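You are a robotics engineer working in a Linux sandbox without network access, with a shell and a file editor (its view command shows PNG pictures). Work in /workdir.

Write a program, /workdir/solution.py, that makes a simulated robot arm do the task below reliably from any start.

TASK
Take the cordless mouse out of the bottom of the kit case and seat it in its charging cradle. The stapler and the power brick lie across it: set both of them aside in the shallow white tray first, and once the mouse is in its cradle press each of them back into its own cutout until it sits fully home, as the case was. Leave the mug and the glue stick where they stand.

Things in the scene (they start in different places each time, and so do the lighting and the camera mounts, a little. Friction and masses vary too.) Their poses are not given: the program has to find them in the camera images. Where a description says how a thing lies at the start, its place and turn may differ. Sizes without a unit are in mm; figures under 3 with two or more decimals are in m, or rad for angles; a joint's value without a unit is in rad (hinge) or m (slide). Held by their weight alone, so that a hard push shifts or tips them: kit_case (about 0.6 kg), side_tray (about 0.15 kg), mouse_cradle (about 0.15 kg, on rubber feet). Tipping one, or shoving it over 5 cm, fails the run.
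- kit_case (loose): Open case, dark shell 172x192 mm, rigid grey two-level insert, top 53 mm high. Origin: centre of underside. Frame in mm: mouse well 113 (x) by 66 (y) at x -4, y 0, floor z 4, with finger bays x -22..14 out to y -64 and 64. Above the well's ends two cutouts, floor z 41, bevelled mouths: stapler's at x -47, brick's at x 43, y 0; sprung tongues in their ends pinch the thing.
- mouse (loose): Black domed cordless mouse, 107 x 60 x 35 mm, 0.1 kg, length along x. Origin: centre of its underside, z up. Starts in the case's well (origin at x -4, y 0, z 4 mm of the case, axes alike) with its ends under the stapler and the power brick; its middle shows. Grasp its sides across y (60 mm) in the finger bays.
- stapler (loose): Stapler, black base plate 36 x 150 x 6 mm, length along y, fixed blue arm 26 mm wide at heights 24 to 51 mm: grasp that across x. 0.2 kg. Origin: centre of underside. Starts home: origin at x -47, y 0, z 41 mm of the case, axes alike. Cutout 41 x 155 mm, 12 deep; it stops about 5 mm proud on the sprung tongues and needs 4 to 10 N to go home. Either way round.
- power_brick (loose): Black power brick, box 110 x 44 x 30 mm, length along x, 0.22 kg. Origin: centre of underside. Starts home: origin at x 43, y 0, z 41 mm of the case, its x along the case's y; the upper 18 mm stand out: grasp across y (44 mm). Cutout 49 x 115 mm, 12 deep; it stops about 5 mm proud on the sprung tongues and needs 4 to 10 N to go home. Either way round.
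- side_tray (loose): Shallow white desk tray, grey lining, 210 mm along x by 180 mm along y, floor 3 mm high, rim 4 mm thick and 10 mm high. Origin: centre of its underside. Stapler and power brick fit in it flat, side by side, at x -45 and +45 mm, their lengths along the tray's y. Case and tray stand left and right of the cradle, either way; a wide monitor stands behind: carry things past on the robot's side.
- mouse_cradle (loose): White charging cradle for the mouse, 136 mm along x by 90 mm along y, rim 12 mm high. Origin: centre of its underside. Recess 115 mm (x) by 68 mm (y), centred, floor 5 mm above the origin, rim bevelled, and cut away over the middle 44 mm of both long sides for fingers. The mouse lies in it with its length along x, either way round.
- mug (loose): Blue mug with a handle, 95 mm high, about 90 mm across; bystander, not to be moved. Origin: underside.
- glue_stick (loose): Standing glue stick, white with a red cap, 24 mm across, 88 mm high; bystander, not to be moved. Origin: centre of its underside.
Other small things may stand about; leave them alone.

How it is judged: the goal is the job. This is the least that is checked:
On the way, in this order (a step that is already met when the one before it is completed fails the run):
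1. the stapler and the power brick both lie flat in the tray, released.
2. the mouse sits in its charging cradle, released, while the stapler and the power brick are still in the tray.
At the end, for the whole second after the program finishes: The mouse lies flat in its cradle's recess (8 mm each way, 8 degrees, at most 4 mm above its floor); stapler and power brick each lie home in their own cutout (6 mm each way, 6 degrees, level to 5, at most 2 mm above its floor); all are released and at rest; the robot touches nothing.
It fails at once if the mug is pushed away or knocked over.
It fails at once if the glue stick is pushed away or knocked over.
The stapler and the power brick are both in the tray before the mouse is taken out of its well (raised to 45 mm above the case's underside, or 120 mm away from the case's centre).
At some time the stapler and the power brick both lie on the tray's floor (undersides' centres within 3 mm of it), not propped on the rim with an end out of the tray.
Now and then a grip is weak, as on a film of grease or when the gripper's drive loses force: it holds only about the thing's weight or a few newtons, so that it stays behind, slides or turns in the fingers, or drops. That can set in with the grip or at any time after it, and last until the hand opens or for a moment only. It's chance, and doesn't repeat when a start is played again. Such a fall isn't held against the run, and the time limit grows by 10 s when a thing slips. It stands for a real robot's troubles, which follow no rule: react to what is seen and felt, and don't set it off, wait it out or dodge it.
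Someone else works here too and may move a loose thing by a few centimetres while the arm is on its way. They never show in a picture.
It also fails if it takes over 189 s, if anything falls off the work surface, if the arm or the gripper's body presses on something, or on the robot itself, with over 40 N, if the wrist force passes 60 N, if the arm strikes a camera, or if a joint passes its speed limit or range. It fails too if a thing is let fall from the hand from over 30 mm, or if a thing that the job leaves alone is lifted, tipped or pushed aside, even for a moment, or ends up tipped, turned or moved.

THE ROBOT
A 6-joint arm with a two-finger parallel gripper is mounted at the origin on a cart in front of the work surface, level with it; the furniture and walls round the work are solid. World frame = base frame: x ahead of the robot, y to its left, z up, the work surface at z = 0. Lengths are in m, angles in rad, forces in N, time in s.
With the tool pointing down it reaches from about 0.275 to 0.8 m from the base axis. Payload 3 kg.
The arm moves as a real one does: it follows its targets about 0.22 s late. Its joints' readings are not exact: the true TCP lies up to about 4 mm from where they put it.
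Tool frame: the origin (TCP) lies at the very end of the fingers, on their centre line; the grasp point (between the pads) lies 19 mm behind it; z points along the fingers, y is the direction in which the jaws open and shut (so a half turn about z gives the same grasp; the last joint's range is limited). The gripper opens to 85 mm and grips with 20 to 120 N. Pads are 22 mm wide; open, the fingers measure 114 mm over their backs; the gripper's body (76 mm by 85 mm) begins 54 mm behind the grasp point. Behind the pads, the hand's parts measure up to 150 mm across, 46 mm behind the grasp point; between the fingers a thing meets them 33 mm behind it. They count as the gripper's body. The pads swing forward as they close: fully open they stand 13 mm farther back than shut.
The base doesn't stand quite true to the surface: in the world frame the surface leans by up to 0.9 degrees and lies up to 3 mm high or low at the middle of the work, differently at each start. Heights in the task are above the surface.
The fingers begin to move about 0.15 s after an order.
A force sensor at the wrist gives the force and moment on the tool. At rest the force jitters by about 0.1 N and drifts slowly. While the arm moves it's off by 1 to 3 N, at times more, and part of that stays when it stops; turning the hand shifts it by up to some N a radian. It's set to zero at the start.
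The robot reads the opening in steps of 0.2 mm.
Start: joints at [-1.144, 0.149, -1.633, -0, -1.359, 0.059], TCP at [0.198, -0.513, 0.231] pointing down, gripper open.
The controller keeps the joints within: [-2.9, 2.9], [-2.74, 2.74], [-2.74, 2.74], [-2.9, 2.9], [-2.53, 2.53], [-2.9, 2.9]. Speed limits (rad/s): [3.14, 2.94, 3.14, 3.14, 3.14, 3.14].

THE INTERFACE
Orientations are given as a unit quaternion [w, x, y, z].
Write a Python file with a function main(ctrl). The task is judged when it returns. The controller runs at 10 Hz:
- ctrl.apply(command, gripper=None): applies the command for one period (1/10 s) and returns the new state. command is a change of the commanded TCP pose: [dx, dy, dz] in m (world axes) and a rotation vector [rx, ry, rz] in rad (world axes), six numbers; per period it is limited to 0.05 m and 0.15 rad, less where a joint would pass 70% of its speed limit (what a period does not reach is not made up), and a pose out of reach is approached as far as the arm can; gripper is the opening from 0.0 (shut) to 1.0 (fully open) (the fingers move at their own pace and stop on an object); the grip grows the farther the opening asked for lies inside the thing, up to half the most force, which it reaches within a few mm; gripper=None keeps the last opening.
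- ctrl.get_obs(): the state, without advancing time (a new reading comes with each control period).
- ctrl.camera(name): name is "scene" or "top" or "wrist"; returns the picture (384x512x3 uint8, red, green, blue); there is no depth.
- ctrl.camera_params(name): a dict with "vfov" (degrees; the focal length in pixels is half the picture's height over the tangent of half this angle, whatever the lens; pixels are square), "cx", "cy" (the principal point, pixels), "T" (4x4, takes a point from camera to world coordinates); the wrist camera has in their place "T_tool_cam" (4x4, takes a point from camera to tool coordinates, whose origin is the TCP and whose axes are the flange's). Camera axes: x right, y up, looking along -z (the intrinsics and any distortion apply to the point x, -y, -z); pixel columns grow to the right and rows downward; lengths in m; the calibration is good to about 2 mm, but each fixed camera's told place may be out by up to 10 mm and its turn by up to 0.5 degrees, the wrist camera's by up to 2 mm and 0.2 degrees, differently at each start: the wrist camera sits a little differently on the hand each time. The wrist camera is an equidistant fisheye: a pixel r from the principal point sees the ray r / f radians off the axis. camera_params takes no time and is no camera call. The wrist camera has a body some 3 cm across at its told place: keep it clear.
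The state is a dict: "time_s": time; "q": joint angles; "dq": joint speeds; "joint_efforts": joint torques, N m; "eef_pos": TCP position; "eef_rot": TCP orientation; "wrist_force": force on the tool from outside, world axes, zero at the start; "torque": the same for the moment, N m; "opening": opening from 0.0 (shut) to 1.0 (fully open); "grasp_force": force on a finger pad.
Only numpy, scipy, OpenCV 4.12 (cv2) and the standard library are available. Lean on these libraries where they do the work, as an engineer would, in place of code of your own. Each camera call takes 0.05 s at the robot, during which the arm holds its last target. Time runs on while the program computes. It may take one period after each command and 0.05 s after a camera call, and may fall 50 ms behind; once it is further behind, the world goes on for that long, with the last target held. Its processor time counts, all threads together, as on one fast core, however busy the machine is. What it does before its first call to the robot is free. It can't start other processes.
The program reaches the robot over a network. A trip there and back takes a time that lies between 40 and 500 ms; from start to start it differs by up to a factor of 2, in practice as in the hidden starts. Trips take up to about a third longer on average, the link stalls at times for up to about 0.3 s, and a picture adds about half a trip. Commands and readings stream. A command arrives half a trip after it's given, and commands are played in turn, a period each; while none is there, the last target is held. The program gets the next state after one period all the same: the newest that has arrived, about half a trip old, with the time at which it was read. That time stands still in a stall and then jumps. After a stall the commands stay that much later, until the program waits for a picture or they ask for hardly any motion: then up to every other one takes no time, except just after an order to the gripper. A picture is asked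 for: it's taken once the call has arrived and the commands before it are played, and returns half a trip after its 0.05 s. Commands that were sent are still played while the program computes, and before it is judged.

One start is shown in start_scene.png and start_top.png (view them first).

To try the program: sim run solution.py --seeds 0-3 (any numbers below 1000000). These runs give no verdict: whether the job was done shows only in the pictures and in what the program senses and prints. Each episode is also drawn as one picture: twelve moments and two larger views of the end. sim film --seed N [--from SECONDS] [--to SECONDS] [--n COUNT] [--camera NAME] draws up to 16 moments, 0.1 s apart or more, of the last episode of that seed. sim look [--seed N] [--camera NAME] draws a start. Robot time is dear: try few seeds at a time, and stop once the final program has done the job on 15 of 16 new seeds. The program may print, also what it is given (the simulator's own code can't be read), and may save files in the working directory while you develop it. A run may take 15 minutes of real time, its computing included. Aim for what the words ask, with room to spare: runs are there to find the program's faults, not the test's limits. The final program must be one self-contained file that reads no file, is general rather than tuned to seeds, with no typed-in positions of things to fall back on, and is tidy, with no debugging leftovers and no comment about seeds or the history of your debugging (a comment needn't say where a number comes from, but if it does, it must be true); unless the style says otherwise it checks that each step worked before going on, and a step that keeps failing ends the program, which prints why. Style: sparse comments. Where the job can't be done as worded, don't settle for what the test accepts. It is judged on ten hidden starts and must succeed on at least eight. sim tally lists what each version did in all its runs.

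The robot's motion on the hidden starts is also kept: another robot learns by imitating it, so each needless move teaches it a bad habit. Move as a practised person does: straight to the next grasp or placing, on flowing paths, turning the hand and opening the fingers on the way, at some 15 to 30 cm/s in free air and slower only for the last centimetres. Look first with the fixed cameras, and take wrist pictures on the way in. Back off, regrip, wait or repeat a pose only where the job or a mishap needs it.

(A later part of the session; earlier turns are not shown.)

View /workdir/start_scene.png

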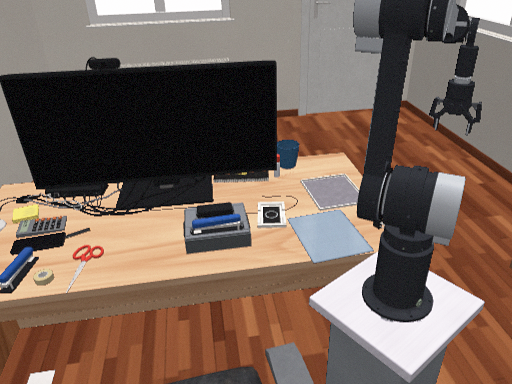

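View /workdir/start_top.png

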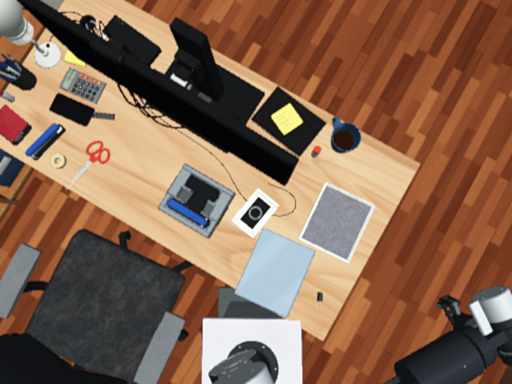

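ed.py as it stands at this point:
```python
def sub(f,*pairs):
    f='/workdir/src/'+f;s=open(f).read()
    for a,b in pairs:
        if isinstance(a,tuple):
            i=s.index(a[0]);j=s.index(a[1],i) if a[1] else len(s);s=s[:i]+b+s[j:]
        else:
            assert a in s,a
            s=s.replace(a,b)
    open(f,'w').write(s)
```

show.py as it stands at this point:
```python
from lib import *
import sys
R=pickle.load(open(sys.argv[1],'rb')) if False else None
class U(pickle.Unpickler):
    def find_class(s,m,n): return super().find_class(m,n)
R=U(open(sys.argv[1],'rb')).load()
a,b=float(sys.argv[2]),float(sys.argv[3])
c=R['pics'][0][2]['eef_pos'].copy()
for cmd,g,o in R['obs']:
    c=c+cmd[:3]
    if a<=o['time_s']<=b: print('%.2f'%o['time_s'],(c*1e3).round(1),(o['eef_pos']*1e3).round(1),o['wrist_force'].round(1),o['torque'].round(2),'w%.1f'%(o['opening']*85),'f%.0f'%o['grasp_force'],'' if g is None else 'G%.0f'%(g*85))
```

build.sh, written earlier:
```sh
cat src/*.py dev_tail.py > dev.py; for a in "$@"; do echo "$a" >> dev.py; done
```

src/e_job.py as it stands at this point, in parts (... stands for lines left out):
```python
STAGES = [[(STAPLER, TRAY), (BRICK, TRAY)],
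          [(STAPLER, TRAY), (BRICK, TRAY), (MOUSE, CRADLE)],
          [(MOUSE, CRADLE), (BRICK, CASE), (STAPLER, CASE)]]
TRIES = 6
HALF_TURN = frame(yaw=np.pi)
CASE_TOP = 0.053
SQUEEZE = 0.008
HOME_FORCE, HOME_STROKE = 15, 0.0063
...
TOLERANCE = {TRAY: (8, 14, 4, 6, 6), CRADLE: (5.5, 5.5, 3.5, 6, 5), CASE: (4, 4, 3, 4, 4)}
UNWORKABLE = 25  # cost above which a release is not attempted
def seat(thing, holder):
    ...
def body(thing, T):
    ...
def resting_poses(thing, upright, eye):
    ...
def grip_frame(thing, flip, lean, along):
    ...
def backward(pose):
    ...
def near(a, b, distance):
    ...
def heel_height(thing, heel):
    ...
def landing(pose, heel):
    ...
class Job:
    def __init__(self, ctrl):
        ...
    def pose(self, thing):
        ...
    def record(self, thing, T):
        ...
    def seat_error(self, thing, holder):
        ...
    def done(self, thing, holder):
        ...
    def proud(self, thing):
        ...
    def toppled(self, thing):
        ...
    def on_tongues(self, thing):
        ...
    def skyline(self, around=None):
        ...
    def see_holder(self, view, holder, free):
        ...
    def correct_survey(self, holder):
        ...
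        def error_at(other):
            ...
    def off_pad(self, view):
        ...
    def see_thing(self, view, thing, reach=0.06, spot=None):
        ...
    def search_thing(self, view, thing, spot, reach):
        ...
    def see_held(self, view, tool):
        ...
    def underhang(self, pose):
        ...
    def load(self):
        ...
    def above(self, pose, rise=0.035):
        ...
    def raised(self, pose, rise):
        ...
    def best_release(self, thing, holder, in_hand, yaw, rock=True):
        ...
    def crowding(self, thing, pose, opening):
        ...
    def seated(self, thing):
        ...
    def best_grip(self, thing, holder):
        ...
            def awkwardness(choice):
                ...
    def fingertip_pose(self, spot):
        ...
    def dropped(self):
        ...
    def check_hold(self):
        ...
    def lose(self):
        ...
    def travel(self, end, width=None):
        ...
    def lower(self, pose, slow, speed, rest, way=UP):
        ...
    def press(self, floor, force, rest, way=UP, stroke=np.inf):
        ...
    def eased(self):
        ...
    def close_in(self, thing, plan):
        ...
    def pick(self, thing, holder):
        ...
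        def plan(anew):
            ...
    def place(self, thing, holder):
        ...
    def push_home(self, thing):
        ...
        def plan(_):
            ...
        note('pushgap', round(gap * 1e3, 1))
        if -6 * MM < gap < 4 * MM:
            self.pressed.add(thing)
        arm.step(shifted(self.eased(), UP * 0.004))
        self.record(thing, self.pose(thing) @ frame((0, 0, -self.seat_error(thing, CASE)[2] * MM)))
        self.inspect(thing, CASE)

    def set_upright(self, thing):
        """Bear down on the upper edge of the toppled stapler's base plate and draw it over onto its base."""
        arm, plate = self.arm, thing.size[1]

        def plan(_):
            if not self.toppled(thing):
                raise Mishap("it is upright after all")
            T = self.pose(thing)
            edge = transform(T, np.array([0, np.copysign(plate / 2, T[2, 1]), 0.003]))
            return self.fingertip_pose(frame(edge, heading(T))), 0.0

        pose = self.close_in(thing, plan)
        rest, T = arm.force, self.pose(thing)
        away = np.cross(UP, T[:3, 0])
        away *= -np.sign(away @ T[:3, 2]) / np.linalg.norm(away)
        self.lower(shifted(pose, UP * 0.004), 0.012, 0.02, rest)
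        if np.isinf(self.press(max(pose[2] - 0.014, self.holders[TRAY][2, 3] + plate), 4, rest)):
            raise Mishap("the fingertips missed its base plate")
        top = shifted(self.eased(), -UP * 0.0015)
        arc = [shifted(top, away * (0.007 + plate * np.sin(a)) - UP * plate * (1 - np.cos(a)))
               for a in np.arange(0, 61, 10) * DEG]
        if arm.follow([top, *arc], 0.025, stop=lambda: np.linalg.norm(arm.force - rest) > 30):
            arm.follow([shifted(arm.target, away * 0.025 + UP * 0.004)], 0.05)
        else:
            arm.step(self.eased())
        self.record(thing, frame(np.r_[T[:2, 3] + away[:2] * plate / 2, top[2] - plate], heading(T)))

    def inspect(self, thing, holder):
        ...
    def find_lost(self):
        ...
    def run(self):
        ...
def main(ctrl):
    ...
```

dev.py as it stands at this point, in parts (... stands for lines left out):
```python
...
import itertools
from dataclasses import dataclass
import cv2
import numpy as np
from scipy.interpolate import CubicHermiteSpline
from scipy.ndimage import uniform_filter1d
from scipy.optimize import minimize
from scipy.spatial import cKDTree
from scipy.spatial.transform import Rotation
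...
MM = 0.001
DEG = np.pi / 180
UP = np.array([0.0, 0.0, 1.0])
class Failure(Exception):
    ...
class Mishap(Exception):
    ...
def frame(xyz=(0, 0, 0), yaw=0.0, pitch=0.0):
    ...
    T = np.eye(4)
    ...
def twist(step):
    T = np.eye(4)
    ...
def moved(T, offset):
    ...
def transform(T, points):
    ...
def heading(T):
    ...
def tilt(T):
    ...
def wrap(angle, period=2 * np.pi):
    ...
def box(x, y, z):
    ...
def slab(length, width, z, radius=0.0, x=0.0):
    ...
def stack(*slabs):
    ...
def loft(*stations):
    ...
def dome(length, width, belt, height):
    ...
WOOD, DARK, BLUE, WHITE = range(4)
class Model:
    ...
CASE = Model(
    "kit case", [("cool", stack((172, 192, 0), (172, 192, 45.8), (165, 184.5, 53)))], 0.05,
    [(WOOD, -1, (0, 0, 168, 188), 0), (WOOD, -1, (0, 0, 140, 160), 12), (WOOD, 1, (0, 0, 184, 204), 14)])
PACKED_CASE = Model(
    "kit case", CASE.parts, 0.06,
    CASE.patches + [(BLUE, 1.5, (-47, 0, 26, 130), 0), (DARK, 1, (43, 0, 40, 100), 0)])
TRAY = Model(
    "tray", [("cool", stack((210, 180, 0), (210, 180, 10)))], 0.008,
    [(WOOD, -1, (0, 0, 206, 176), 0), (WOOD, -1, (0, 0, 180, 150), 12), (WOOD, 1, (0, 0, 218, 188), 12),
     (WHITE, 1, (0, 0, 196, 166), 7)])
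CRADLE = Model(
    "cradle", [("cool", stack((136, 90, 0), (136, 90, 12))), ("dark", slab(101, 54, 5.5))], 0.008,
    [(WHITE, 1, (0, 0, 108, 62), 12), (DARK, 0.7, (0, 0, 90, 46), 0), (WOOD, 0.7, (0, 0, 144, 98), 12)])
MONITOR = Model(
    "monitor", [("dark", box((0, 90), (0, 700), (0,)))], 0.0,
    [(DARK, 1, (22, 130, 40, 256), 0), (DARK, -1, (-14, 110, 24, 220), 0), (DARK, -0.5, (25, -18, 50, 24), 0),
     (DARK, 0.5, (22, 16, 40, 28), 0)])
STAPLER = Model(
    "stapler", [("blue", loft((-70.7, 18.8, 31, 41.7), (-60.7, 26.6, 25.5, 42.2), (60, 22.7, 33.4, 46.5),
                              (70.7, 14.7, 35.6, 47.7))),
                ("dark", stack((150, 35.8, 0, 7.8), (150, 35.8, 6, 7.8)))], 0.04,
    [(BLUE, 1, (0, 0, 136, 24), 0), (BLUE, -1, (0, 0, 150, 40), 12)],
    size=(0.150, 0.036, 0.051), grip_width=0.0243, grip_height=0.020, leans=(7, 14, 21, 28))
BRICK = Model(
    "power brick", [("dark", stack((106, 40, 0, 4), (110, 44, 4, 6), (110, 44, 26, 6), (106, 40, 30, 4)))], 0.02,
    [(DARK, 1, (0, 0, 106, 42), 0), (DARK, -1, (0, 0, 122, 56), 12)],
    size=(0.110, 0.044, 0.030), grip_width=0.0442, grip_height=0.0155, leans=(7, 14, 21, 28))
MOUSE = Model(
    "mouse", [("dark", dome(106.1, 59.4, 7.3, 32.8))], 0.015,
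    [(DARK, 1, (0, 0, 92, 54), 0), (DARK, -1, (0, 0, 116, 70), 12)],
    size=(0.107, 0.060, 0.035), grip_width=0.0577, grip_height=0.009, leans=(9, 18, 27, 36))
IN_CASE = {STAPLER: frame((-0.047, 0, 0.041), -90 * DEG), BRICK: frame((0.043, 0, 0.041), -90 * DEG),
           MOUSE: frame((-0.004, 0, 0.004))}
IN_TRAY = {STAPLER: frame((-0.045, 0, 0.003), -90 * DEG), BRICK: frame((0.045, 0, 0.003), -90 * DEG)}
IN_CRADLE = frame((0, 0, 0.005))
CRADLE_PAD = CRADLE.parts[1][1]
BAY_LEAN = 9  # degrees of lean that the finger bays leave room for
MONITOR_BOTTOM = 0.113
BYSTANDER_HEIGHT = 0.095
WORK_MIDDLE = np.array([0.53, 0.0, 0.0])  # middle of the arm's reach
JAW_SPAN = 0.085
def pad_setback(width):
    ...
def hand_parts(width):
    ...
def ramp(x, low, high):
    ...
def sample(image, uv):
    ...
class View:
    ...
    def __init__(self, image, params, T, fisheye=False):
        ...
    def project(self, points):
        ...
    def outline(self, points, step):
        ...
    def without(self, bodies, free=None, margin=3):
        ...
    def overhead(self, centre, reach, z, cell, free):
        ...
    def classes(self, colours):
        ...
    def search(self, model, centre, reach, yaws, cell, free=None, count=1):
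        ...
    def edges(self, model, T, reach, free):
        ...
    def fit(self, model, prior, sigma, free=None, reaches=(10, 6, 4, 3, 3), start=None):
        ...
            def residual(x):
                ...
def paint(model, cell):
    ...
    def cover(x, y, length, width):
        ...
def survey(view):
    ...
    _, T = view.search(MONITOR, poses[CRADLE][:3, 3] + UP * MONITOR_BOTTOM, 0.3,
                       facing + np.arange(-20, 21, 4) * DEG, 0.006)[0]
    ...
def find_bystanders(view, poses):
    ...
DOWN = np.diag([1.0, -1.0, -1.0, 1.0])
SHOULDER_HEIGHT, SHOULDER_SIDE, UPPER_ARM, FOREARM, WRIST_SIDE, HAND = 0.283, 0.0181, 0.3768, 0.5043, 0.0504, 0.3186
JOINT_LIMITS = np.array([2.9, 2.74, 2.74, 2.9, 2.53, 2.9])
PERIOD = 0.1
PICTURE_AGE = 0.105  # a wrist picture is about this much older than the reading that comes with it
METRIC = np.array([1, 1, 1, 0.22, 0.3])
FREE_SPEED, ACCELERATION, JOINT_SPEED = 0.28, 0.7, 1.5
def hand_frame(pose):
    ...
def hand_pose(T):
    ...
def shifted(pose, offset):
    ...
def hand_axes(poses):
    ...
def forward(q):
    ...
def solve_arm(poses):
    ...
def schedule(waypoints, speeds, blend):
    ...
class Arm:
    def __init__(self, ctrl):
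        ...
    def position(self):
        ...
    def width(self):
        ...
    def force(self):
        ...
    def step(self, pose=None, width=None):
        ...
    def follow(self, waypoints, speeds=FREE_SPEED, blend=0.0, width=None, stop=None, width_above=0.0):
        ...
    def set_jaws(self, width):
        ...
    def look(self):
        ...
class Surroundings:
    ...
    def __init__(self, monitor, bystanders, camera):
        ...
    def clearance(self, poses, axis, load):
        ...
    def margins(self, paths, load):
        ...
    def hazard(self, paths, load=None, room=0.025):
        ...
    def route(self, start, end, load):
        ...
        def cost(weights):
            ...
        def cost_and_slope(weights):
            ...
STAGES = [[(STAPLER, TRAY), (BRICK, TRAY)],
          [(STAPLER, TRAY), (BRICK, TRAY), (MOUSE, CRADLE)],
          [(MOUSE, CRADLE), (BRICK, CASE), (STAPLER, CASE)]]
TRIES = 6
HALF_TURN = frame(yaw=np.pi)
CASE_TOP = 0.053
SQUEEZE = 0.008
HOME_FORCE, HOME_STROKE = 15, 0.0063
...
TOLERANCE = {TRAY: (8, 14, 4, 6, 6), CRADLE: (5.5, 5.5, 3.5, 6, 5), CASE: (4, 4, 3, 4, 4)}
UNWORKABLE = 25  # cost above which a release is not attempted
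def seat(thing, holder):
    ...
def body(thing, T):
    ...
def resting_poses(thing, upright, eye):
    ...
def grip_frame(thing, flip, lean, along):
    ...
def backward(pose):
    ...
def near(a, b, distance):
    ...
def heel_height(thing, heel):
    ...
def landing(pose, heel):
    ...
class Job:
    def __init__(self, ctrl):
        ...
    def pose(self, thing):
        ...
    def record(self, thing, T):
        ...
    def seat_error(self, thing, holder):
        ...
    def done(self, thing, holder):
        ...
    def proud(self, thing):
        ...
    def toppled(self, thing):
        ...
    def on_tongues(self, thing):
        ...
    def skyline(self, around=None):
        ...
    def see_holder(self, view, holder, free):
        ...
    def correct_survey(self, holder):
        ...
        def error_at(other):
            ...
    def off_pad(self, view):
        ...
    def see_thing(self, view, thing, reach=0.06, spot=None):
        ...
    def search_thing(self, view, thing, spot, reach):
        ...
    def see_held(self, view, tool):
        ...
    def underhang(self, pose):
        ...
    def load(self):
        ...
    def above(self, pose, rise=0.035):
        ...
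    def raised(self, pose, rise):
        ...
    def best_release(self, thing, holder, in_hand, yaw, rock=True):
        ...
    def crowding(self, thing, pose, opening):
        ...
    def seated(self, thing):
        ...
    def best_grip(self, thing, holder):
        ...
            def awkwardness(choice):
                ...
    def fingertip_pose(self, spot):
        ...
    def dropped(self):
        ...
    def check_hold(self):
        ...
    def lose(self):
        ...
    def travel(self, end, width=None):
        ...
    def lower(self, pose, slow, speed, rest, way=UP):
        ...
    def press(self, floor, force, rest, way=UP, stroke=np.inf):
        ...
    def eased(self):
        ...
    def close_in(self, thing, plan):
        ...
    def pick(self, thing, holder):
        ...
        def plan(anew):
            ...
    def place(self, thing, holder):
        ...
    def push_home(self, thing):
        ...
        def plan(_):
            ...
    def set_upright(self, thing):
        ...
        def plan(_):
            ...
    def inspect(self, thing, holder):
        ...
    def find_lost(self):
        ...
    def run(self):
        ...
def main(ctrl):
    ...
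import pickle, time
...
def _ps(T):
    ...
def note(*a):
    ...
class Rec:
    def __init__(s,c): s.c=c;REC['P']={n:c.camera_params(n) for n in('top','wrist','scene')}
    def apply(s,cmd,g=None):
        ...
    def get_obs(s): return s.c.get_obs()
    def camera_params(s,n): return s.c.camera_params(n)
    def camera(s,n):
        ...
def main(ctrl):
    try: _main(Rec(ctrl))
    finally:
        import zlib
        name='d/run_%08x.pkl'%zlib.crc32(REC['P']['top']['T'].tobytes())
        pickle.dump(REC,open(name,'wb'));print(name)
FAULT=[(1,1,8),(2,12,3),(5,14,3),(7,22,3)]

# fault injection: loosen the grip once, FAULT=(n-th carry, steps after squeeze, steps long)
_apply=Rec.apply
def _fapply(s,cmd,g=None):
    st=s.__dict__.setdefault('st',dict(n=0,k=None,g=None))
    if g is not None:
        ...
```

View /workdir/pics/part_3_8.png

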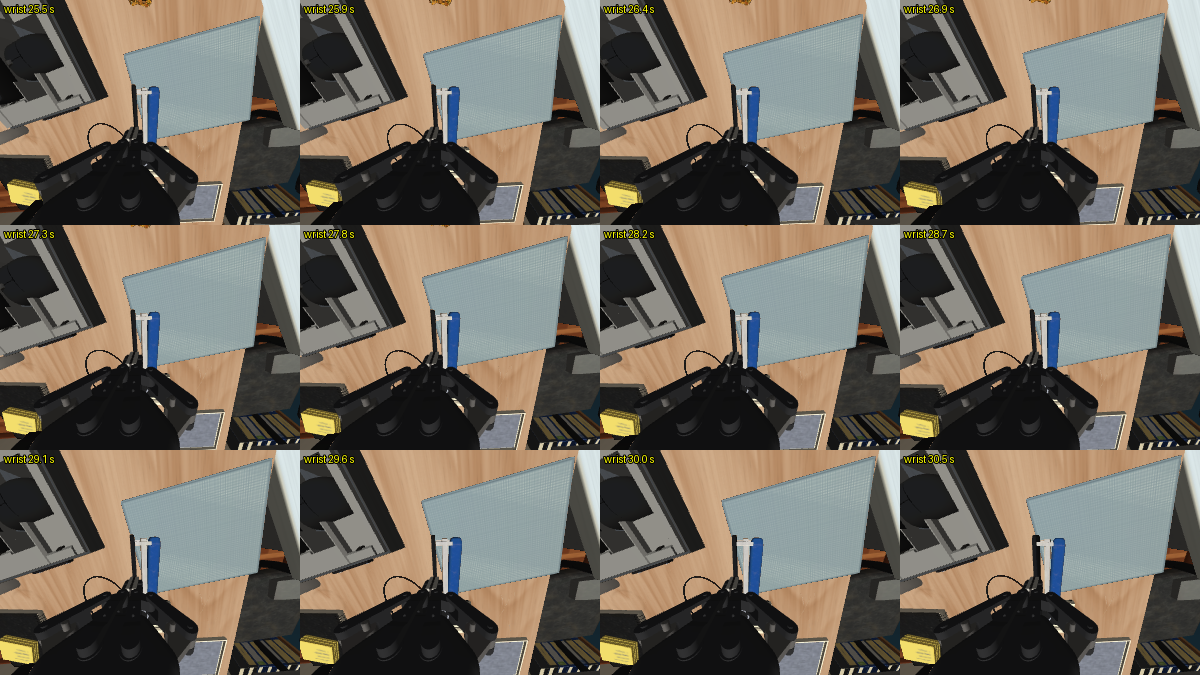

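```bash
cd /workdir; python3 - <<'E'
from ed import sub
sub('e_job.py',
(("        if np.isinf(self.press(max(pose","            arm.follow([shifted(arm.target, away * 0.025"),
'''        floor = max(pose[2] - 0.014, self.holders[TRAY][2, 3] + plate)
        gap = self.press(floor, 4, rest)
        if np.isinf(gap):
            raise Mishap("the fingertips missed its base plate")
        top = shifted(pose, UP * (floor + gap - pose[2]))
        arc = [shifted(top, away * (0.011 + plate * np.sin(a)) - UP * plate * (1 - np.cos(a)))
               for a in np.arange(0, 61, 10) * DEG]
        if arm.follow([top, *arc], 0.025, stop=lambda: np.linalg.norm(arm.force - rest) > 30):
'''),
("TRIES = 6","TRIES = 8"),
)
E
grep -n "def set_upright" -A32 src/e_job.py | tail -16
sh build.sh 'FAULT=[(1,1,8),(2,12,3),(5,14,3),(7,22,3)]'; cat fault.py >> dev.py; sim run dev.py --seeds 8 2>&1 | grep -v ' grip \| home \| holder '
```

```text
493-        gap = self.press(floor, 4, rest)
494-        if np.isinf(gap):
495-            raise Mishap("the fingertips missed its base plate")
496-        top = shifted(pose, UP * (floor + gap - pose[2]))
497-        arc = [shifted(top, away * (0.011 + plate * np.sin(a)) - UP * plate * (1 - np.cos(a)))
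498-               for a in np.arange(0, 61, 10) * DEG]
499-        if arm.follow([top, *arc], 0.025, stop=lambda: np.linalg.norm(arm.force - rest) > 30):
500-            arm.follow([shifted(arm.target, away * 0.025 + UP * 0.004)], 0.05)
501-        else:
502-            arm.step(self.eased())
503-        self.record(thing, frame(np.r_[T[:2, 3] + away[:2] * plate / 2, top[2] - plate], heading(T)))
504-
505-    def inspect(self, thing, holder):
506-        """See how the thing lies once the fingers are off it."""
507-        arm = self.arm
508-        for _ in range(3):
seed 8: ran (47.5 s, 1.41 s of it while the program computed)
  peaks (forces smoothed over 0.04 s; joint_speed as a share of its limit): {'wrist_N': 32.98, 'joint_speed': 0.3}; upsets: ['side_tray was moved 16 mm at 12.9 s']
  printed:
    4.5 grasp stapler 24.9 0.11617640347927548 [-0.039  0.25   0.052] [ 0.06  -0.465  1.094]
    FAULT stapler
    stapler: it slipped out of the fingers
    7.0 p3 thing stapler [458.0 -215.4 0.0 | -111.3 0.0 0.0] q0.00 d [0.0 -0.0 0.0 | -0.0 0.0 0.0]
    7.0 p3 search stapler [451.3 -272.6 40.6 | -109.6 0.6 -2.3] q0.92 d [55.7 14.6 40.6 | 1.8 0.6 -2.3]
    8.7 p4 thing stapler [450.3 -271.8 42.9 | -109.7 0.2 -1.5] q0.94 d [-0.4 -0.9 2.1 | -0.3 -0.7 0.8]
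    10.1 grasp stapler 23.3 12.253074130858295 [-0.989  0.221  1.288] [ 0.133 -0.538  1.079]
    FAULT stapler
    stapler: it slipped out of the fingers
    13.8 p6 thing stapler [461.6 -45.2 -0.2 | -112.7 0.0 0.2] q0.08 d [-2.3 0.5 -0.2 | 2.8 0.0 0.2]
    13.8 p6 search stapler [444.3 -86.2 36.7 | -133.8 0.1 105.9] q0.69 d [42.2 2.5 36.7 | -18.3 0.1 105.9]
    15.7 p7 thing stapler [441.8 -88.1 36.3 | -133.8 0.5 106.3] q0.75 d [3.1 -0.2 0.5 | -0.4 -0.1 0.4]
    24.7 p9 thing stapler [452.2 -98.7 9.1 | -132.3 -0.0 0.0] q0.24 d [0.5 -3.2 -0.0 | 1.6 -0.0 0.0]
    24.7 p9 search stapler [443.6 -88.7 29.0 | -131.7 -1.2 91.0] q0.74 d [-0.8 -16.3 19.9 | 2.1 -1.2 91.0]
    stapler: it lies on its side
    26.1 p11 thing stapler [443.0 -89.1 34.1 | -132.3 -0.3 95.4] q0.74 d [0.8 5.0 0.1 | -0.9 -0.6 4.5]
    26.1 p11 search stapler [443.0 -89.1 34.1 | -132.3 -0.3 95.4] q0.82 d [0.8 5.0 0.1 | -0.9 -0.6 4.5]
    33.5 p12 thing stapler [455.4 -100.2 3.9 | -130.6 -0.0 0.0] q0.23 d [-0.2 -1.4 -0.0 | 1.7 -0.0 0.0]
    33.5 p12 search stapler [445.9 -90.6 34.3 | -130.4 -0.8 94.5] q0.61 d [-0.8 -14.9 30.3 | 1.9 -0.8 94.5]
    stapler: it is not where it was
    35.1 p13 thing stapler [452.6 -102.4 4.1 | -130.5 0.0 0.1] q0.32 d [3.4 -2.0 0.2 | 1.9 0.0 0.1]
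    35.1 p13 search stapler [445.8 -90.2 33.5 | -130.4 -0.7 93.0] q0.77 d [-1.1 -15.2 29.5 | 1.9 -0.7 93.0]
    36.3 p14 thing stapler [444.9 -90.7 34.0 | -130.6 -0.6 94.6] q0.75 d [0.9 0.6 0.4 | -0.0 -0.2 1.6]
    36.3 p14 search stapler [444.9 -90.7 34.0 | -130.6 -0.6 94.6] q0.83 d [0.9 0.6 0.4 | -0.0 -0.2 1.6]
    45.8 p15 thing stapler [458.6 -102.4 4.0 | -130.6 0.0 0.0] q0.00 d [0.0 0.0 0.0 | -0.0 0.0 0.0]
    45.8 p15 search stapler [435.1 -93.9 31.3 | -124.0 -1.7 100.8] q0.73 d [8.8 -23.3 27.3 | 6.6 -1.7 100.8]
    stapler: it lies on its side
    Stopped: the stapler is still not in the tray after 8 tries.
    d/run_fb188aca.pkl
seed 8 drawn, picture: /workdir/pics/film_19_8.png
1 run
```

```bash
cd /workdir; cp d/run_fb188aca.pkl d/topple3.pkl; python3 show.py d/topple3.pkl 19.5 24.2 | cut -c1-110;python3 show.py d/topple3.pkl 40.5 45.2 | cut -c1-110; sim film --seed 8 --from 19.8 --to 24.3 --n 8 --camera wrist; cp pics/part_*_8.png /tmp/ ; ls pics | tail
```

```text
19.50 [435.9 -82.8  46.6] [436.  -83.1  48.9] [-0.2  0.8  0.1] [0.01 0.   0.02] w0.0 f0 
19.60 [435.9 -82.8  46.3] [436.1 -83.1  48.5] [-0.3  1.1  0.1] [-0.    0.    0.01] w0.0 f0 
19.70 [435.9 -82.8  45.9] [436.  -83.1  48.1] [-0.3  1.3  0.3] [ 0.01 -0.01  0.02] w0.0 f0 
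19.80 [435.9 -82.8  45.4] [436.  -83.2  47.6] [-0.2  0.9  0.1] [0.   0.01 0.02] w0.0 f0 
19.90 [435.9 -82.8  45. ] [436.  -83.1  47.2] [-0.4  0.9  0.3] [ 0.   -0.01  0.02] w0.0 f0 
20.00 [435.9 -82.8  44.6] [436.  -83.1  46.8] [-0.4  0.9  0.1] [0.01 0.01 0.02] w0.0 f0 
20.10 [435.9 -82.8  44.2] [436.  -83.1  46.4] [-0.4  0.8  0.2] [-0.01  0.    0.01] w0.0 f0 
20.20 [435.9 -82.8  43.8] [436.1 -82.9  46. ] [-0.6 -0.7  1.9] [-0.25  0.03 -0.01] w0.0 f1 
20.30 [435.9 -82.8  43.4] [436.3 -82.9  45.8] [-0.6 -1.2  4.2] [-0.33  0.07  0.01] w0.0 f2 
20.40 [435.9 -82.8  43.1] [436.4 -82.9  45.5] [-1.  -1.9  6.9] [-0.43  0.12  0.  ] w0.0 f3 
20.49 [435.9 -82.8  42.9] [436.5 -83.   45.3] [-1.6 -1.9  9.5] [-0.52  0.17  0.01] w0.0 f5 
20.59 [435.9 -82.8  42.7] [436.7 -83.   45.1] [-1.8 -2.8 12.3] [-0.62  0.25  0.01] w0.0 f6 
20.69 [435.9 -82.8  44.1] [436.8 -83.   45. ] [-2.2 -3.1 14.9] [-0.74  0.34  0.  ] w0.0 f8 
20.80 [436.9 -83.7  45.2] [436.9 -83.   44.9] [-2.5 -3.6 17.3] [-0.81  0.37  0.01] w-0.0 f9 
20.90 [438.7 -85.4  45.2] [436.9 -83.   44.8] [-2.8 -3.7 18.5] [-0.84  0.43  0.02] w-0.0 f9 
20.99 [440.4 -87.1  45.2] [436.9 -83.1  44.8] [-2.9 -3.7 18.5] [-0.85  0.43  0.01] w-0.0 f9 
21.10 [442.1 -88.7  45.2] [436.9 -83.5  44.8] [ 0.6 -0.4 16.7] [-0.23 -0.29  0.01] w0.0 f8 
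21.19 [443.9 -90.4  45.2] [436.8 -84.1  44.6] [ 4.8  0.9 18.6] [ 0.09 -1.01  0.01] w0.0 f9 
21.30 [445.6 -92.1  45. ] [437.6 -85.4  44.3] [ 2.1  0.1 13.1] [-0.13 -0.48  0.02] w0.0 f6 
21.39 [447.4 -93.7  44.8] [438.4 -86.7  43.6] [1.8 0.1 3.7] [-0.07 -0.24  0.02] w0.0 f1 
21.49 [449.1 -95.4  44.4] [438.7 -88.2  42.3] [-0.6  0.3 -0.9] [-0.    0.02  0.01] w0.0 f0 
21.59 [450.8 -97.   43.8] [441.8 -90.   43. ] [-1.   0.8 -0.5] [-0.01 -0.    0.02] w0.0 f0 
21.69 [452.4 -98.6  43.1] [444.6 -91.9  44.2] [-0.4  1.4 -0.1] [-0.    0.    0.01] w0.0 f0 
21.80 [ 454.  -100.2   42.2] [447.1 -93.8  44.5] [-0.4  0.6  0.1] [-0.01 -0.01  0.01] w0.0 f0 
21.88 [ 455.6 -101.7   41.2] [448.6 -95.1  44.4] [-0.6  0.9  0.5] [-0.   -0.01  0.  ] w0.0 f0 
21.99 [ 457.2 -103.2   40.1] [450.5 -96.9  44. ] [-0.4  0.7  0. ] [-0.01  0.    0.  ] w0.0 f0 
22.10 [ 458.6 -104.5   38.7] [452.1 -98.6  43.3] [-0.8  0.6 -0.1] [-0.01 -0.01  0.02] w0.0 f0 
22.20 [ 460.  -105.9   37.3] [ 453.4 -100.1   42.5] [-0.3  0.2  0.2] [ 0.01 -0.01  0.02] w0.0 f0 
22.30 [ 461.3 -107.1   35.7] [ 454.5 -101.5   41.6] [-0.4  0.5  0.1] [ 0.   -0.    0.03] w0.0 f0 
22.40 [ 462.5 -108.3   34. ] [ 455.6 -102.9   40.4] [-0.2  0.8  0. ] [-0.    0.01  0.02] w0.0 f0 
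22.50 [ 463.8 -109.5   32.3] [ 457.8 -104.4   39.1] [ 0.2  1.1 -0.4] [-0.   -0.01  0.02] w0.0 f0 
22.60 [ 464.8 -110.5   30.4] [ 459.5 -105.8   37.7] [0.1 1.3 0.1] [-0.01  0.    0.02] w0.0 f0 
22.70 [ 465.8 -111.4   28.4] [ 461.1 -107.1   36.2] [-0.2  0.6 -0.3] [ 0.   -0.01  0.01] w0.0 f0 
22.80 [ 466.4 -112.    27.2] [ 462.4 -108.3   34.5] [-0.2  0.2  0.1] [-0.01 -0.    0.01] w0.0 f0 
22.90 [ 468.5 -114.1   27.7] [ 463.7 -109.5   32.7] [-0.2  0.7  0.1] [0.   0.01 0.01] w0.0 f0 
23.00 [ 472.  -117.4   28.4] [ 464.7 -110.5   30.8] [-0.2  0.9 -0.3] [-0.   -0.01  0.02] w0.0 f0 
23.08 [ 475.4 -120.7   29.2] [ 465.5 -111.2   29.4] [-0.4  0.7 -0. ] [0.   0.   0.02] w0.0 f0 
23.20 [ 478.8 -124.    30. ] [ 467.  -112.7   28.5] [-0.3  1.1 -0.1] [0.02 0.01 0.01] w0.0 f0 
23.30 [ 482.3 -127.2   30.7] [ 469.9 -114.9   28.7] [-0.5  0.7 -0.1] [0.   0.01 0.01] w0.0 f0 
23.40 [ 484.4 -129.3   31.2] [ 473.9 -118.    29.4] [-0.2  0.6  0.3] [0.01 0.01 0.02] w0.0 f0 
23.50 [ 484.4 -129.3   34.5] [ 477.7 -121.2   30. ] [0.6 0.9 0.2] [ 0.01 -0.01  0.02] w0.0 f0 
23.60 [ 484.4 -129.3   44.3] [ 480.  -124.3   30.6] [-0.8  1.1  0. ] [-0.01  0.01  0.02] w0.0 f0 
23.70 [ 484.4 -129.3   60.7] [ 482.5 -126.9   31.2] [-0.4  0.9  0.2] [-0.01  0.    0.02] w0.0 f0 
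23.80 [ 484.4 -129.3   80. ] [ 483.5 -128.4   32.7] [0.9 0.8 0.2] [-0.01 -0.02  0.02] w0.0 f0 
23.90 [ 480.9 -127.5   95.1] [ 482.3 -128.7   35.1] [-0.1  0.2 -0.9] [-0.02 -0.    0.02] w0.0 f0 
24.00 [ 468.7 -118.2   95.9] [ 481.8 -128.7   44.6] [-1.4 -0.2 -0.7] [0.   0.01 0.01] w0.0 f0 
24.10 [ 460.2 -108.1   89.7] [ 483.2 -129.    61.4] [-0.4 -0.3  0.2] [ 0.   -0.01  0.01] w0.0 f0 
24.20 [ 457.1 -103.9   84. ] [ 482.6 -128.9   78. ] [-1.3  0.4 -0.4] [-0.    0.02  0.01] w0.0 f0 G44
40.58 [441.6 -87.7  42.5] [441.7 -87.9  44.8] [-0.1  0.5 -0. ] [0. 0. 0.] w0.0 f0 
40.67 [441.6 -87.7  42.1] [441.7 -87.9  44.4] [-0.1  0.6  0.1] [ 0.   -0.01 -0.  ] w0.0 f0 
40.77 [441.6 -87.7  41.7] [441.7 -87.9  43.8] [ 0.2  0.5 -0. ] [ 0.   -0.01  0.01] w0.0 f0 
40.88 [441.6 -87.7  41.2] [441.7 -87.9  43.3] [0.1 0.6 0. ] [0.01 0.01 0.  ] w0.0 f0 
40.97 [441.6 -87.7  40.7] [441.7 -87.9  42.9] [0.  0.6 0. ] [ 0.   -0.01  0.01] w0.0 f0 
41.07 [441.6 -87.7  40.3] [441.7 -87.9  42.5] [-0.2  0.6  0.2] [-0.   -0.    0.01] w0.0 f0 
41.17 [441.6 -87.7  39.9] [441.7 -87.9  42. ] [-0.3  0.6  0. ] [ 0.   -0.01  0.02] w0.0 f0 
41.27 [441.6 -87.7  39.4] [441.7 -87.9  41.5] [-0.3  0.6 -0.2] [-0.    0.    0.01] w0.0 f0 
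41.37 [441.6 -87.7  38.9] [441.7 -87.9  41.1] [-0.2  0.6 -0.1] [ 0.   -0.    0.02] w0.0 f0 
41.48 [441.6 -87.7  38.5] [441.7 -87.9  40.6] [-0.   0.7  0.1] [-0. -0.  0.] w0.0 f0 
41.58 [441.6 -87.7  38. ] [441.9 -87.9  40.3] [ 0.4 -0.1  1.2] [-0.12 -0.1   0.  ] w0.0 f1 
41.67 [441.6 -87.7  37.6] [442.1 -88.   40. ] [-0.4 -0.9  6.7] [-0.3   0.01  0.02] w0.0 f3 
41.77 [441.6 -87.7  39.1] [442.2 -88.   39.8] [-1.7 -1.7 12.1] [-0.48  0.19  0.01] w0.0 f6 
41.87 [442.7 -88.6  40.1] [442.2 -88.1  39.7] [-2.4 -2.6 16.8] [-0.63  0.37  0.01] w0.0 f9 
41.97 [444.5 -90.2  40.1] [442.2 -88.1  39.7] [-2.8 -2.8 18. ] [-0.68  0.41 -0.  ] w0.0 f9 
42.08 [446.3 -91.7  40.1] [442.2 -88.1  39.7] [-2.7 -2.1 18. ] [-0.56  0.36  0.  ] w0.0 f9 
42.17 [448.2 -93.3  40.1] [442.2 -88.4  39.7] [ 2.2  4.8 17.4] [ 0.78 -0.56  0.02] w0.0 f9 
42.27 [450.  -94.9  40.1] [442.8 -88.9  39.6] [ 0.8  4.  22. ] [ 0.63 -0.29  0.03] w0.0 f11 
42.37 [451.8 -96.4  39.8] [444.4 -90.3  39.5] [ 0.2  3.3 21.7] [ 0.56 -0.15  0.02] w0.0 f11 
42.48 [453.7 -98.   39.6] [446.3 -92.   39.4] [ 1.9  2.1 19. ] [ 0.39 -0.28  0.03] w0.0 f9 
42.57 [455.5 -99.5  39.3] [447.9 -93.4  39.2] [ 1.8  1.8 16.2] [ 0.3  -0.4   0.01] w-0.0 f8 
42.67 [ 457.2 -101.    38.6] [449.7 -95.1  38.8] [ 2.9  2.2 12.7] [ 0.25 -0.53  0.04] w-0.0 f6 
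42.76 [ 459.  -102.6   38. ] [451.  -96.4  38.3] [ 2.7  1.5 10.5] [ 0.17 -0.56  0.03] w-0.0 f5 
42.88 [ 460.7 -104.    37.1] [452.7 -98.2  37.6] [2.2 1.2 7.9] [ 0.1  -0.51  0.02] w-0.0 f4 
42.98 [ 462.3 -105.4   36. ] [454.1 -99.7  36.9] [2.6 1.4 5.9] [ 0.1  -0.49  0.03] w-0.0 f3 
43.08 [ 463.9 -106.8   34.9] [ 455.4 -101.1   36. ] [2.1 1.2 4.5] [ 0.09 -0.43  0.03] w-0.0 f2 
43.17 [ 465.4 -108.1   33.6] [ 456.7 -102.5   35.1] [0.4 1.4 2.8] [ 0.1  -0.19  0.01] w-0.0 f1 
43.27 [ 466.9 -109.4   32.2] [ 458.8 -104.1   34.6] [-0.5  1.4  0.3] [0.05 0.07 0.01] w0.0 f0 
43.36 [ 468.3 -110.6   30.6] [ 460.9 -105.5   34.4] [-0.4  0.7 -0.2] [0.05 0.07 0.01] w0.0 f0 
43.48 [ 469.6 -111.7   28.9] [ 463.3 -107.2   33.8] [-0.1  0.5 -0.3] [-0.02 -0.    0.01] w0.0 f0 
43.58 [ 470.9 -112.8   27.2] [ 464.6 -108.5   32.8] [-0.3  0.9 -0.4] [ 0.01 -0.01  0.01] w0.0 f0 
43.67 [ 472.  -113.7   25.2] [ 466.7 -109.8   31.5] [-0.3  0.6  0.2] [ 0.01 -0.02  0.02] w0.0 f0 
43.77 [ 473.  -114.6   23.2] [ 468.4 -111.    30. ] [-0.1  1.2 -0.1] [ 0.   -0.    0.01] w0.0 f0 
43.87 [ 473.6 -115.1   22.1] [ 469.8 -112.    28.5] [-0.2  0.6  0.2] [-0.01  0.    0.01] w0.0 f0 
43.98 [ 475.9 -117.1   22.5] [ 471.3 -113.1   26.5] [-0.6  1.2 -0.3] [-0.01  0.    0.02] w0.0 f0 
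44.08 [ 479.5 -120.2   23.3] [ 472.3 -114.    24.7] [-0.3  1.2  0.6] [-0.   -0.    0.02] w0.0 f0 
44.17 [ 483.1 -123.2   24.1] [ 473.4 -115.    23.5] [-0.5  1.2  0.3] [0.   0.02 0.  ] w0.0 f0 
44.27 [ 486.7 -126.3   24.8] [ 475.6 -116.6   23.4] [-0.3  1.   0.2] [0.   0.01 0.02] w0.0 f0 
44.38 [ 490.3 -129.4   25.6] [ 479.4 -119.2   23.9] [-0.2  1.6 -0.4] [-0.    0.02  0.  ] w0.0 f0 
44.48 [ 492.6 -131.4   26.1] [ 483.8 -122.3   24.5] [-0.4  0.6 -0.3] [ 0.01 -0.02  0.01] w0.0 f0 
44.58 [ 492.  -131.    29.1] [ 486.5 -125.2   25.1] [ 0.2  1.  -0.4] [-0.    0.01  0.01] w0.0 f0 
44.67 [ 490.  -129.7   38.4] [ 489.1 -127.7   25.7] [0.3 1.3 0.4] [-0.   -0.01  0.01] w0.0 f0 
44.77 [ 486.8 -127.7   53.7] [ 491.2 -129.9   26.6] [0.2 0.4 0.4] [-0.01 -0.01  0.02] w0.0 f0 
44.88 [ 482.8 -125.3   72.2] [ 490.4 -130.2   27.7] [-0.1  0.5 -0.1] [-0.02 -0.01  0.01] w0.0 f0 
44.96 [ 478.6 -122.4   89.6] [ 488.3 -129.8   31.4] [-0.4  0.5 -1.4] [ 0.01 -0.01  0.01] w0.0 f0 
45.07 [ 470.9 -115.2   93.6] [ 487.2 -129.6   45.9] [-0.4  1.2 -0.6] [-0.   -0.01  0.01] w0.0 f0 
45.16 [ 463.6 -107.7   85.6] [ 486.  -129.3   62.6] [ 0.7  1.1 -0.4] [-0.   -0.01  0.02] w0.0 f0 
picture: /workdir/pics/part_4_8.png
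look_5.png
look_6.png
look_7.png
look_8.png
look_9.png
part_0_0.png
part_1_7.png
part_2_8.png
part_3_8.png
part_4_8.png
```

```bash
cd /workdir; python3 - <<'E'
from ed import sub
sub('e_job.py',
("away * (0.011 + plate * np.sin(a))","away * (0.002 + plate * np.sin(a))"),
("for a in np.arange(0, 61, 10) * DEG]","for a in np.arange(0, 66, 8) * DEG]"),
("np.copysign(plate / 2, T[2, 1]), 0.003]","np.copysign(plate / 2, T[2, 1]), 0.006]"),
("[top, *arc], 0.025,","[top, *arc], 0.018,"),
)
E
sh build.sh 'FAULT=[(1,1,8),(2,12,3),(5,14,3),(7,22,3)]'; cat fault.py >> dev.py; sim run dev.py --seeds 8 2>&1 | grep -v ' grip \| home \| holder '
```

```text
seed 8: ran (122.27 s, 1.96 s of it while the program computed)
  peaks (forces smoothed over 0.04 s; joint_speed as a share of its limit): {'wrist_N': 35.85, 'joint_speed': 0.42}; upsets: ['side_tray was moved 16 mm at 12.9 s']
  printed:
    4.5 grasp stapler 24.9 0.18705864167919364 [-0.007  0.243  0.062] [ 0.044 -0.502  1.1  ]
    FAULT stapler
    stapler: it slipped out of the fingers
    7.0 p3 thing stapler [458.0 -215.4 0.0 | -111.3 0.0 0.0] q0.00 d [0.0 0.0 0.0 | -0.0 0.0 0.0]
    7.0 p3 search stapler [451.2 -272.6 40.6 | -109.6 0.6 -2.5] q0.89 d [55.8 14.5 40.6 | 1.8 0.6 -2.5]
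    8.7 p4 thing stapler [450.3 -271.8 43.4 | -109.7 -0.1 -1.6] q0.95 d [-0.4 -0.9 2.5 | -0.3 -0.9 0.9]
    10.1 grasp stapler 23.3 12.60709754191339 [-0.678  0.488  1.322] [ 0.229 -0.376  1.075]
    FAULT stapler
    stapler: it slipped out of the fingers
    13.8 p6 thing stapler [458.7 -42.2 0.0 | -113.1 -0.2 -0.1] q0.10 d [-1.3 -1.6 0.0 | 2.5 -0.2 -0.1]
    13.8 p6 search stapler [441.9 -87.1 37.0 | -134.6 0.0 105.8] q0.72 d [46.4 2.6 37.0 | -19.0 0.0 105.8]
    15.7 p7 thing stapler [438.8 -89.3 36.8 | -134.6 0.4 106.3] q0.76 d [3.7 -0.0 0.7 | -0.4 -0.1 0.5]
    24.6 p8 thing stapler [449.8 -101.2 9.1 | -133.2 0.0 0.0] q0.24 d [0.7 -1.8 -0.0 | 1.4 0.0 0.0]
    24.6 p8 search stapler [441.5 -91.1 32.9 | -133.1 -0.3 93.0] q0.68 d [-0.6 -14.9 23.7 | 1.5 -0.3 93.0]
    stapler: it lies on its side
    25.9 p10 thing stapler [440.3 -91.0 33.9 | -133.3 -0.7 94.1] q0.71 d [0.7 1.0 0.9 | 0.3 -0.1 1.2]
    25.9 p10 search stapler [440.3 -91.0 33.9 | -133.3 -0.7 94.1] q0.79 d [0.7 1.0 0.9 | 0.3 -0.1 1.2]
    33.5 p11 thing stapler [452.5 -102.4 3.8 | -131.2 -0.0 0.0] q0.24 d [-0.0 -1.3 -0.0 | 2.1 -0.0 0.0]
    33.5 p11 search stapler [442.6 -92.9 34.1 | 47.9 14.3 -94.4] q0.62 d [-0.2 -15.0 30.3 | -178.9 14.3 -94.4]
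    stapler: it is not where it was
    35.1 p12 thing stapler [450.5 -103.6 3.9 | -131.0 0.0 0.1] q0.31 d [2.2 -2.0 0.1 | 2.2 0.0 0.1]
    35.1 p12 search stapler [444.0 -91.0 33.5 | -131.0 -0.9 93.1] q0.79 d [-2.6 -15.3 29.6 | 2.2 -0.9 93.1]
    36.4 p13 thing stapler [442.7 -91.4 33.9 | -131.3 -0.7 94.9] q0.72 d [1.2 0.5 0.7 | -0.2 -0.3 1.8]
    36.4 p13 search stapler [442.7 -91.4 33.9 | -131.3 -0.7 94.9] q0.80 d [1.2 0.5 0.7 | -0.2 -0.3 1.8]
    46.4 p15 thing stapler [454.5 -104.9 3.7 | -131.1 2.2 0.2] q0.08 d [2.4 -0.3 -0.2 | 0.2 2.2 0.2]
    46.4 p15 search stapler [448.2 -98.7 4.4 | -120.3 2.4 16.6] q0.97 d [1.8 -9.1 0.6 | 11.0 2.4 16.6]
    48.0 p16 thing stapler [448.4 -98.4 4.4 | -120.4 2.4 16.6] q0.97 d [-0.3 0.0 -0.0 | -0.0 -0.0 -0.0]
    50.6 grasp stapler 26.1 0.0 [-0.141  0.604  0.183] [-0.123 -0.514  0.736]
    53.8 p17 held stapler [461.6 244.8 49.0 | -122.6 0.9 -0.0] q0.64 d [-0.4 1.4 -1.3 | 0.3 0.9 -0.0]
    53.8 p17 heldsearch stapler [461.6 244.8 49.0 | -122.6 0.9 -0.0] q0.76 d [-0.4 1.4 -1.3 | 0.3 0.9 -0.0]
    53.8 release [ 0.467  0.257  0.022 -2.143  0.018] 0.0 0.0 w 22.9 f 59
    56.7 gap -1.6
    57.0 p18 thing stapler [471.5 254.7 1.1 | -121.8 -0.2 -0.4] q0.96 d [-0.5 3.2 -0.6 | 0.7 -0.1 -0.4]
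    57.0 seat stapler [-0.543  3.176  0.     0.662  0.388] 
    62.1 grasp power brick 43.4 18.433521687984467 [-2.364 -0.798  8.481] [-0.586 -1.893  1.265]
    65.6 p21 held power brick [545.4 208.0 62.9 | -122.4 0.0 -0.0] q1.00 d [-2.0 0.6 -1.6 | 0.1 0.2 0.0]
    65.6 release [ 0.543  0.207  0.016 -2.14   0.005] 0.0 0.0 w 42.3 f 63
    67.8 gap 0.5
    68.2 p22 thing power brick [544.1 207.7 2.3 | -122.4 -0.4 -0.1] q1.00 d [0.4 0.1 0.4 | 0.1 -0.3 -0.0]
    68.2 seat power brick [0.394 0.117 0.388 0.086 0.292] 
    73.6 grasp mouse 56.6 1.4973693079082295 [ 0.057 -0.331  1.594] [-0.079 -0.844  1.01 ]
    FAULT mouse
    mouse: it slipped out of the fingers
    77.4 p25 thing mouse [479.9 -70.6 -1.5 | -36.5 0.0 0.0] q0.16 d [2.5 -3.4 -0.5 | -0.7 0.0 0.0]
    77.4 p25 search mouse [494.1 -125.4 -1.2 | -67.9 0.4 -0.8] q0.97 d [46.0 -39.6 -0.2 | -32.1 0.4 -0.8]
    79.6 p26 thing mouse [495.2 -125.2 -0.8 | -67.9 0.1 -0.8] q0.91 d [0.2 1.1 0.4 | 0.0 -0.3 0.0]
    82.8 grasp mouse 56.6 0.14108645511441864 [-0.016  0.061  0.444] [ 0.026 -0.305  0.713]
    85.3 p27 held mouse [495.9 -1.1 51.6 | -41.6 -0.0 -0.0] q0.90 d [-0.1 0.7 0.1 | -0.1 0.0 -0.0]
    85.3 release [ 0.505 -0.009  0.016 -0.716  0.471] 0.0 0.0 w 52.0 f 61
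    87.5 gap -1.0
    87.8 p28 thing mouse [496.4 -0.5 4.1 | -41.7 0.1 -0.1] q0.76 d [0.7 -0.0 -1.9 | -0.6 0.1 -0.1]
    87.8 seat mouse [ 0.72  -0.02   0.    -0.554  0.108] 
    90.7 p30 thing power brick [544.1 207.7 2.1 | -122.5 -0.5 -0.1] q1.00 d [-0.2 -0.2 0.3 | -0.0 -0.0 0.1]
    92.5 grasp power brick 43.4 18.475926518440247 [-1.143 -0.6    9.94 ] [ 0.149 -0.049  1.194]
    FAULT power brick
    power brick: it slipped out of the fingers
    97.3 p32 thing power brick [456.7 -203.4 -1.6 | -109.5 -0.1 0.0] q0.24 d [0.2 -5.0 -0.2 | 2.6 -0.1 0.0]
    97.3 p32 search power brick [389.0 -116.1 0.3 | 59.0 0.2 0.7] q1.00 d [-55.1 -100.5 1.7 | 171.2 0.2 0.7]
    99.2 p33 thing power brick [390.0 -117.4 1.5 | 59.1 -0.2 -0.4] q0.98 d [-0.6 -1.5 1.3 | 0.0 -0.4 -1.1]
    101.7 grasp power brick 43.4 19.025334119796753 [-1.78   0.571 12.065] [ 0.124 -0.33   0.823]
    104.3 p34 held power brick [534.0 -300.3 85.5 | 70.3 0.3 0.2] q0.98 d [-0.1 -0.5 0.4 | -0.0 0.2 0.0]
    104.3 release [ 0.535 -0.301  0.054 -1.911  0.   ] 0.0 0.0 w 42.5 f 61
    106.8 gap -0.1
    107.1 p35 thing power brick [535.5 -301.6 41.6 | 70.5 0.2 0.2] q0.96 d [-0.2 0.2 0.8 | -0.0 -0.1 0.2]
    107.1 seat power brick [ 0.158 -0.235  0.753 -0.023  0.201] 0.8
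    110.6 p37 thing stapler [471.6 254.7 -1.0 | -121.8 -0.3 -0.3] q0.97 d [-0.2 0.0 -2.1 | -0.0 -0.1 0.1]
    112.3 grasp stapler 26.1 0.0 [-0.058  0.456  0.147] [0.112 0.008 1.162]
    116.2 p40 held stapler [451.7 -272.2 88.9 | -109.5 -0.8 -0.1] q0.95 d [0.2 0.4 1.8 | -0.1 -0.5 -0.2]
    116.2 release [ 0.45  -0.272  0.057 -1.909 -0.006] 0.0 0.0 w 22.4 f 59
    119.5 gap 1.3
    119.8 p41 thing stapler [451.1 -272.6 40.6 | -109.5 0.0 -0.5] q0.94 d [-0.2 0.5 1.1 | -0.3 0.2 -0.5]
    119.8 seat stapler [-0.16   0.509  1.076 -0.3    0.572] 1.4
    Done: the mouse is in its cradle, and the stapler and the power brick are home.
    d/run_fb188aca.pkl
seed 8 drawn, picture: /workdir/pics/film_20_8.png
1 run
```

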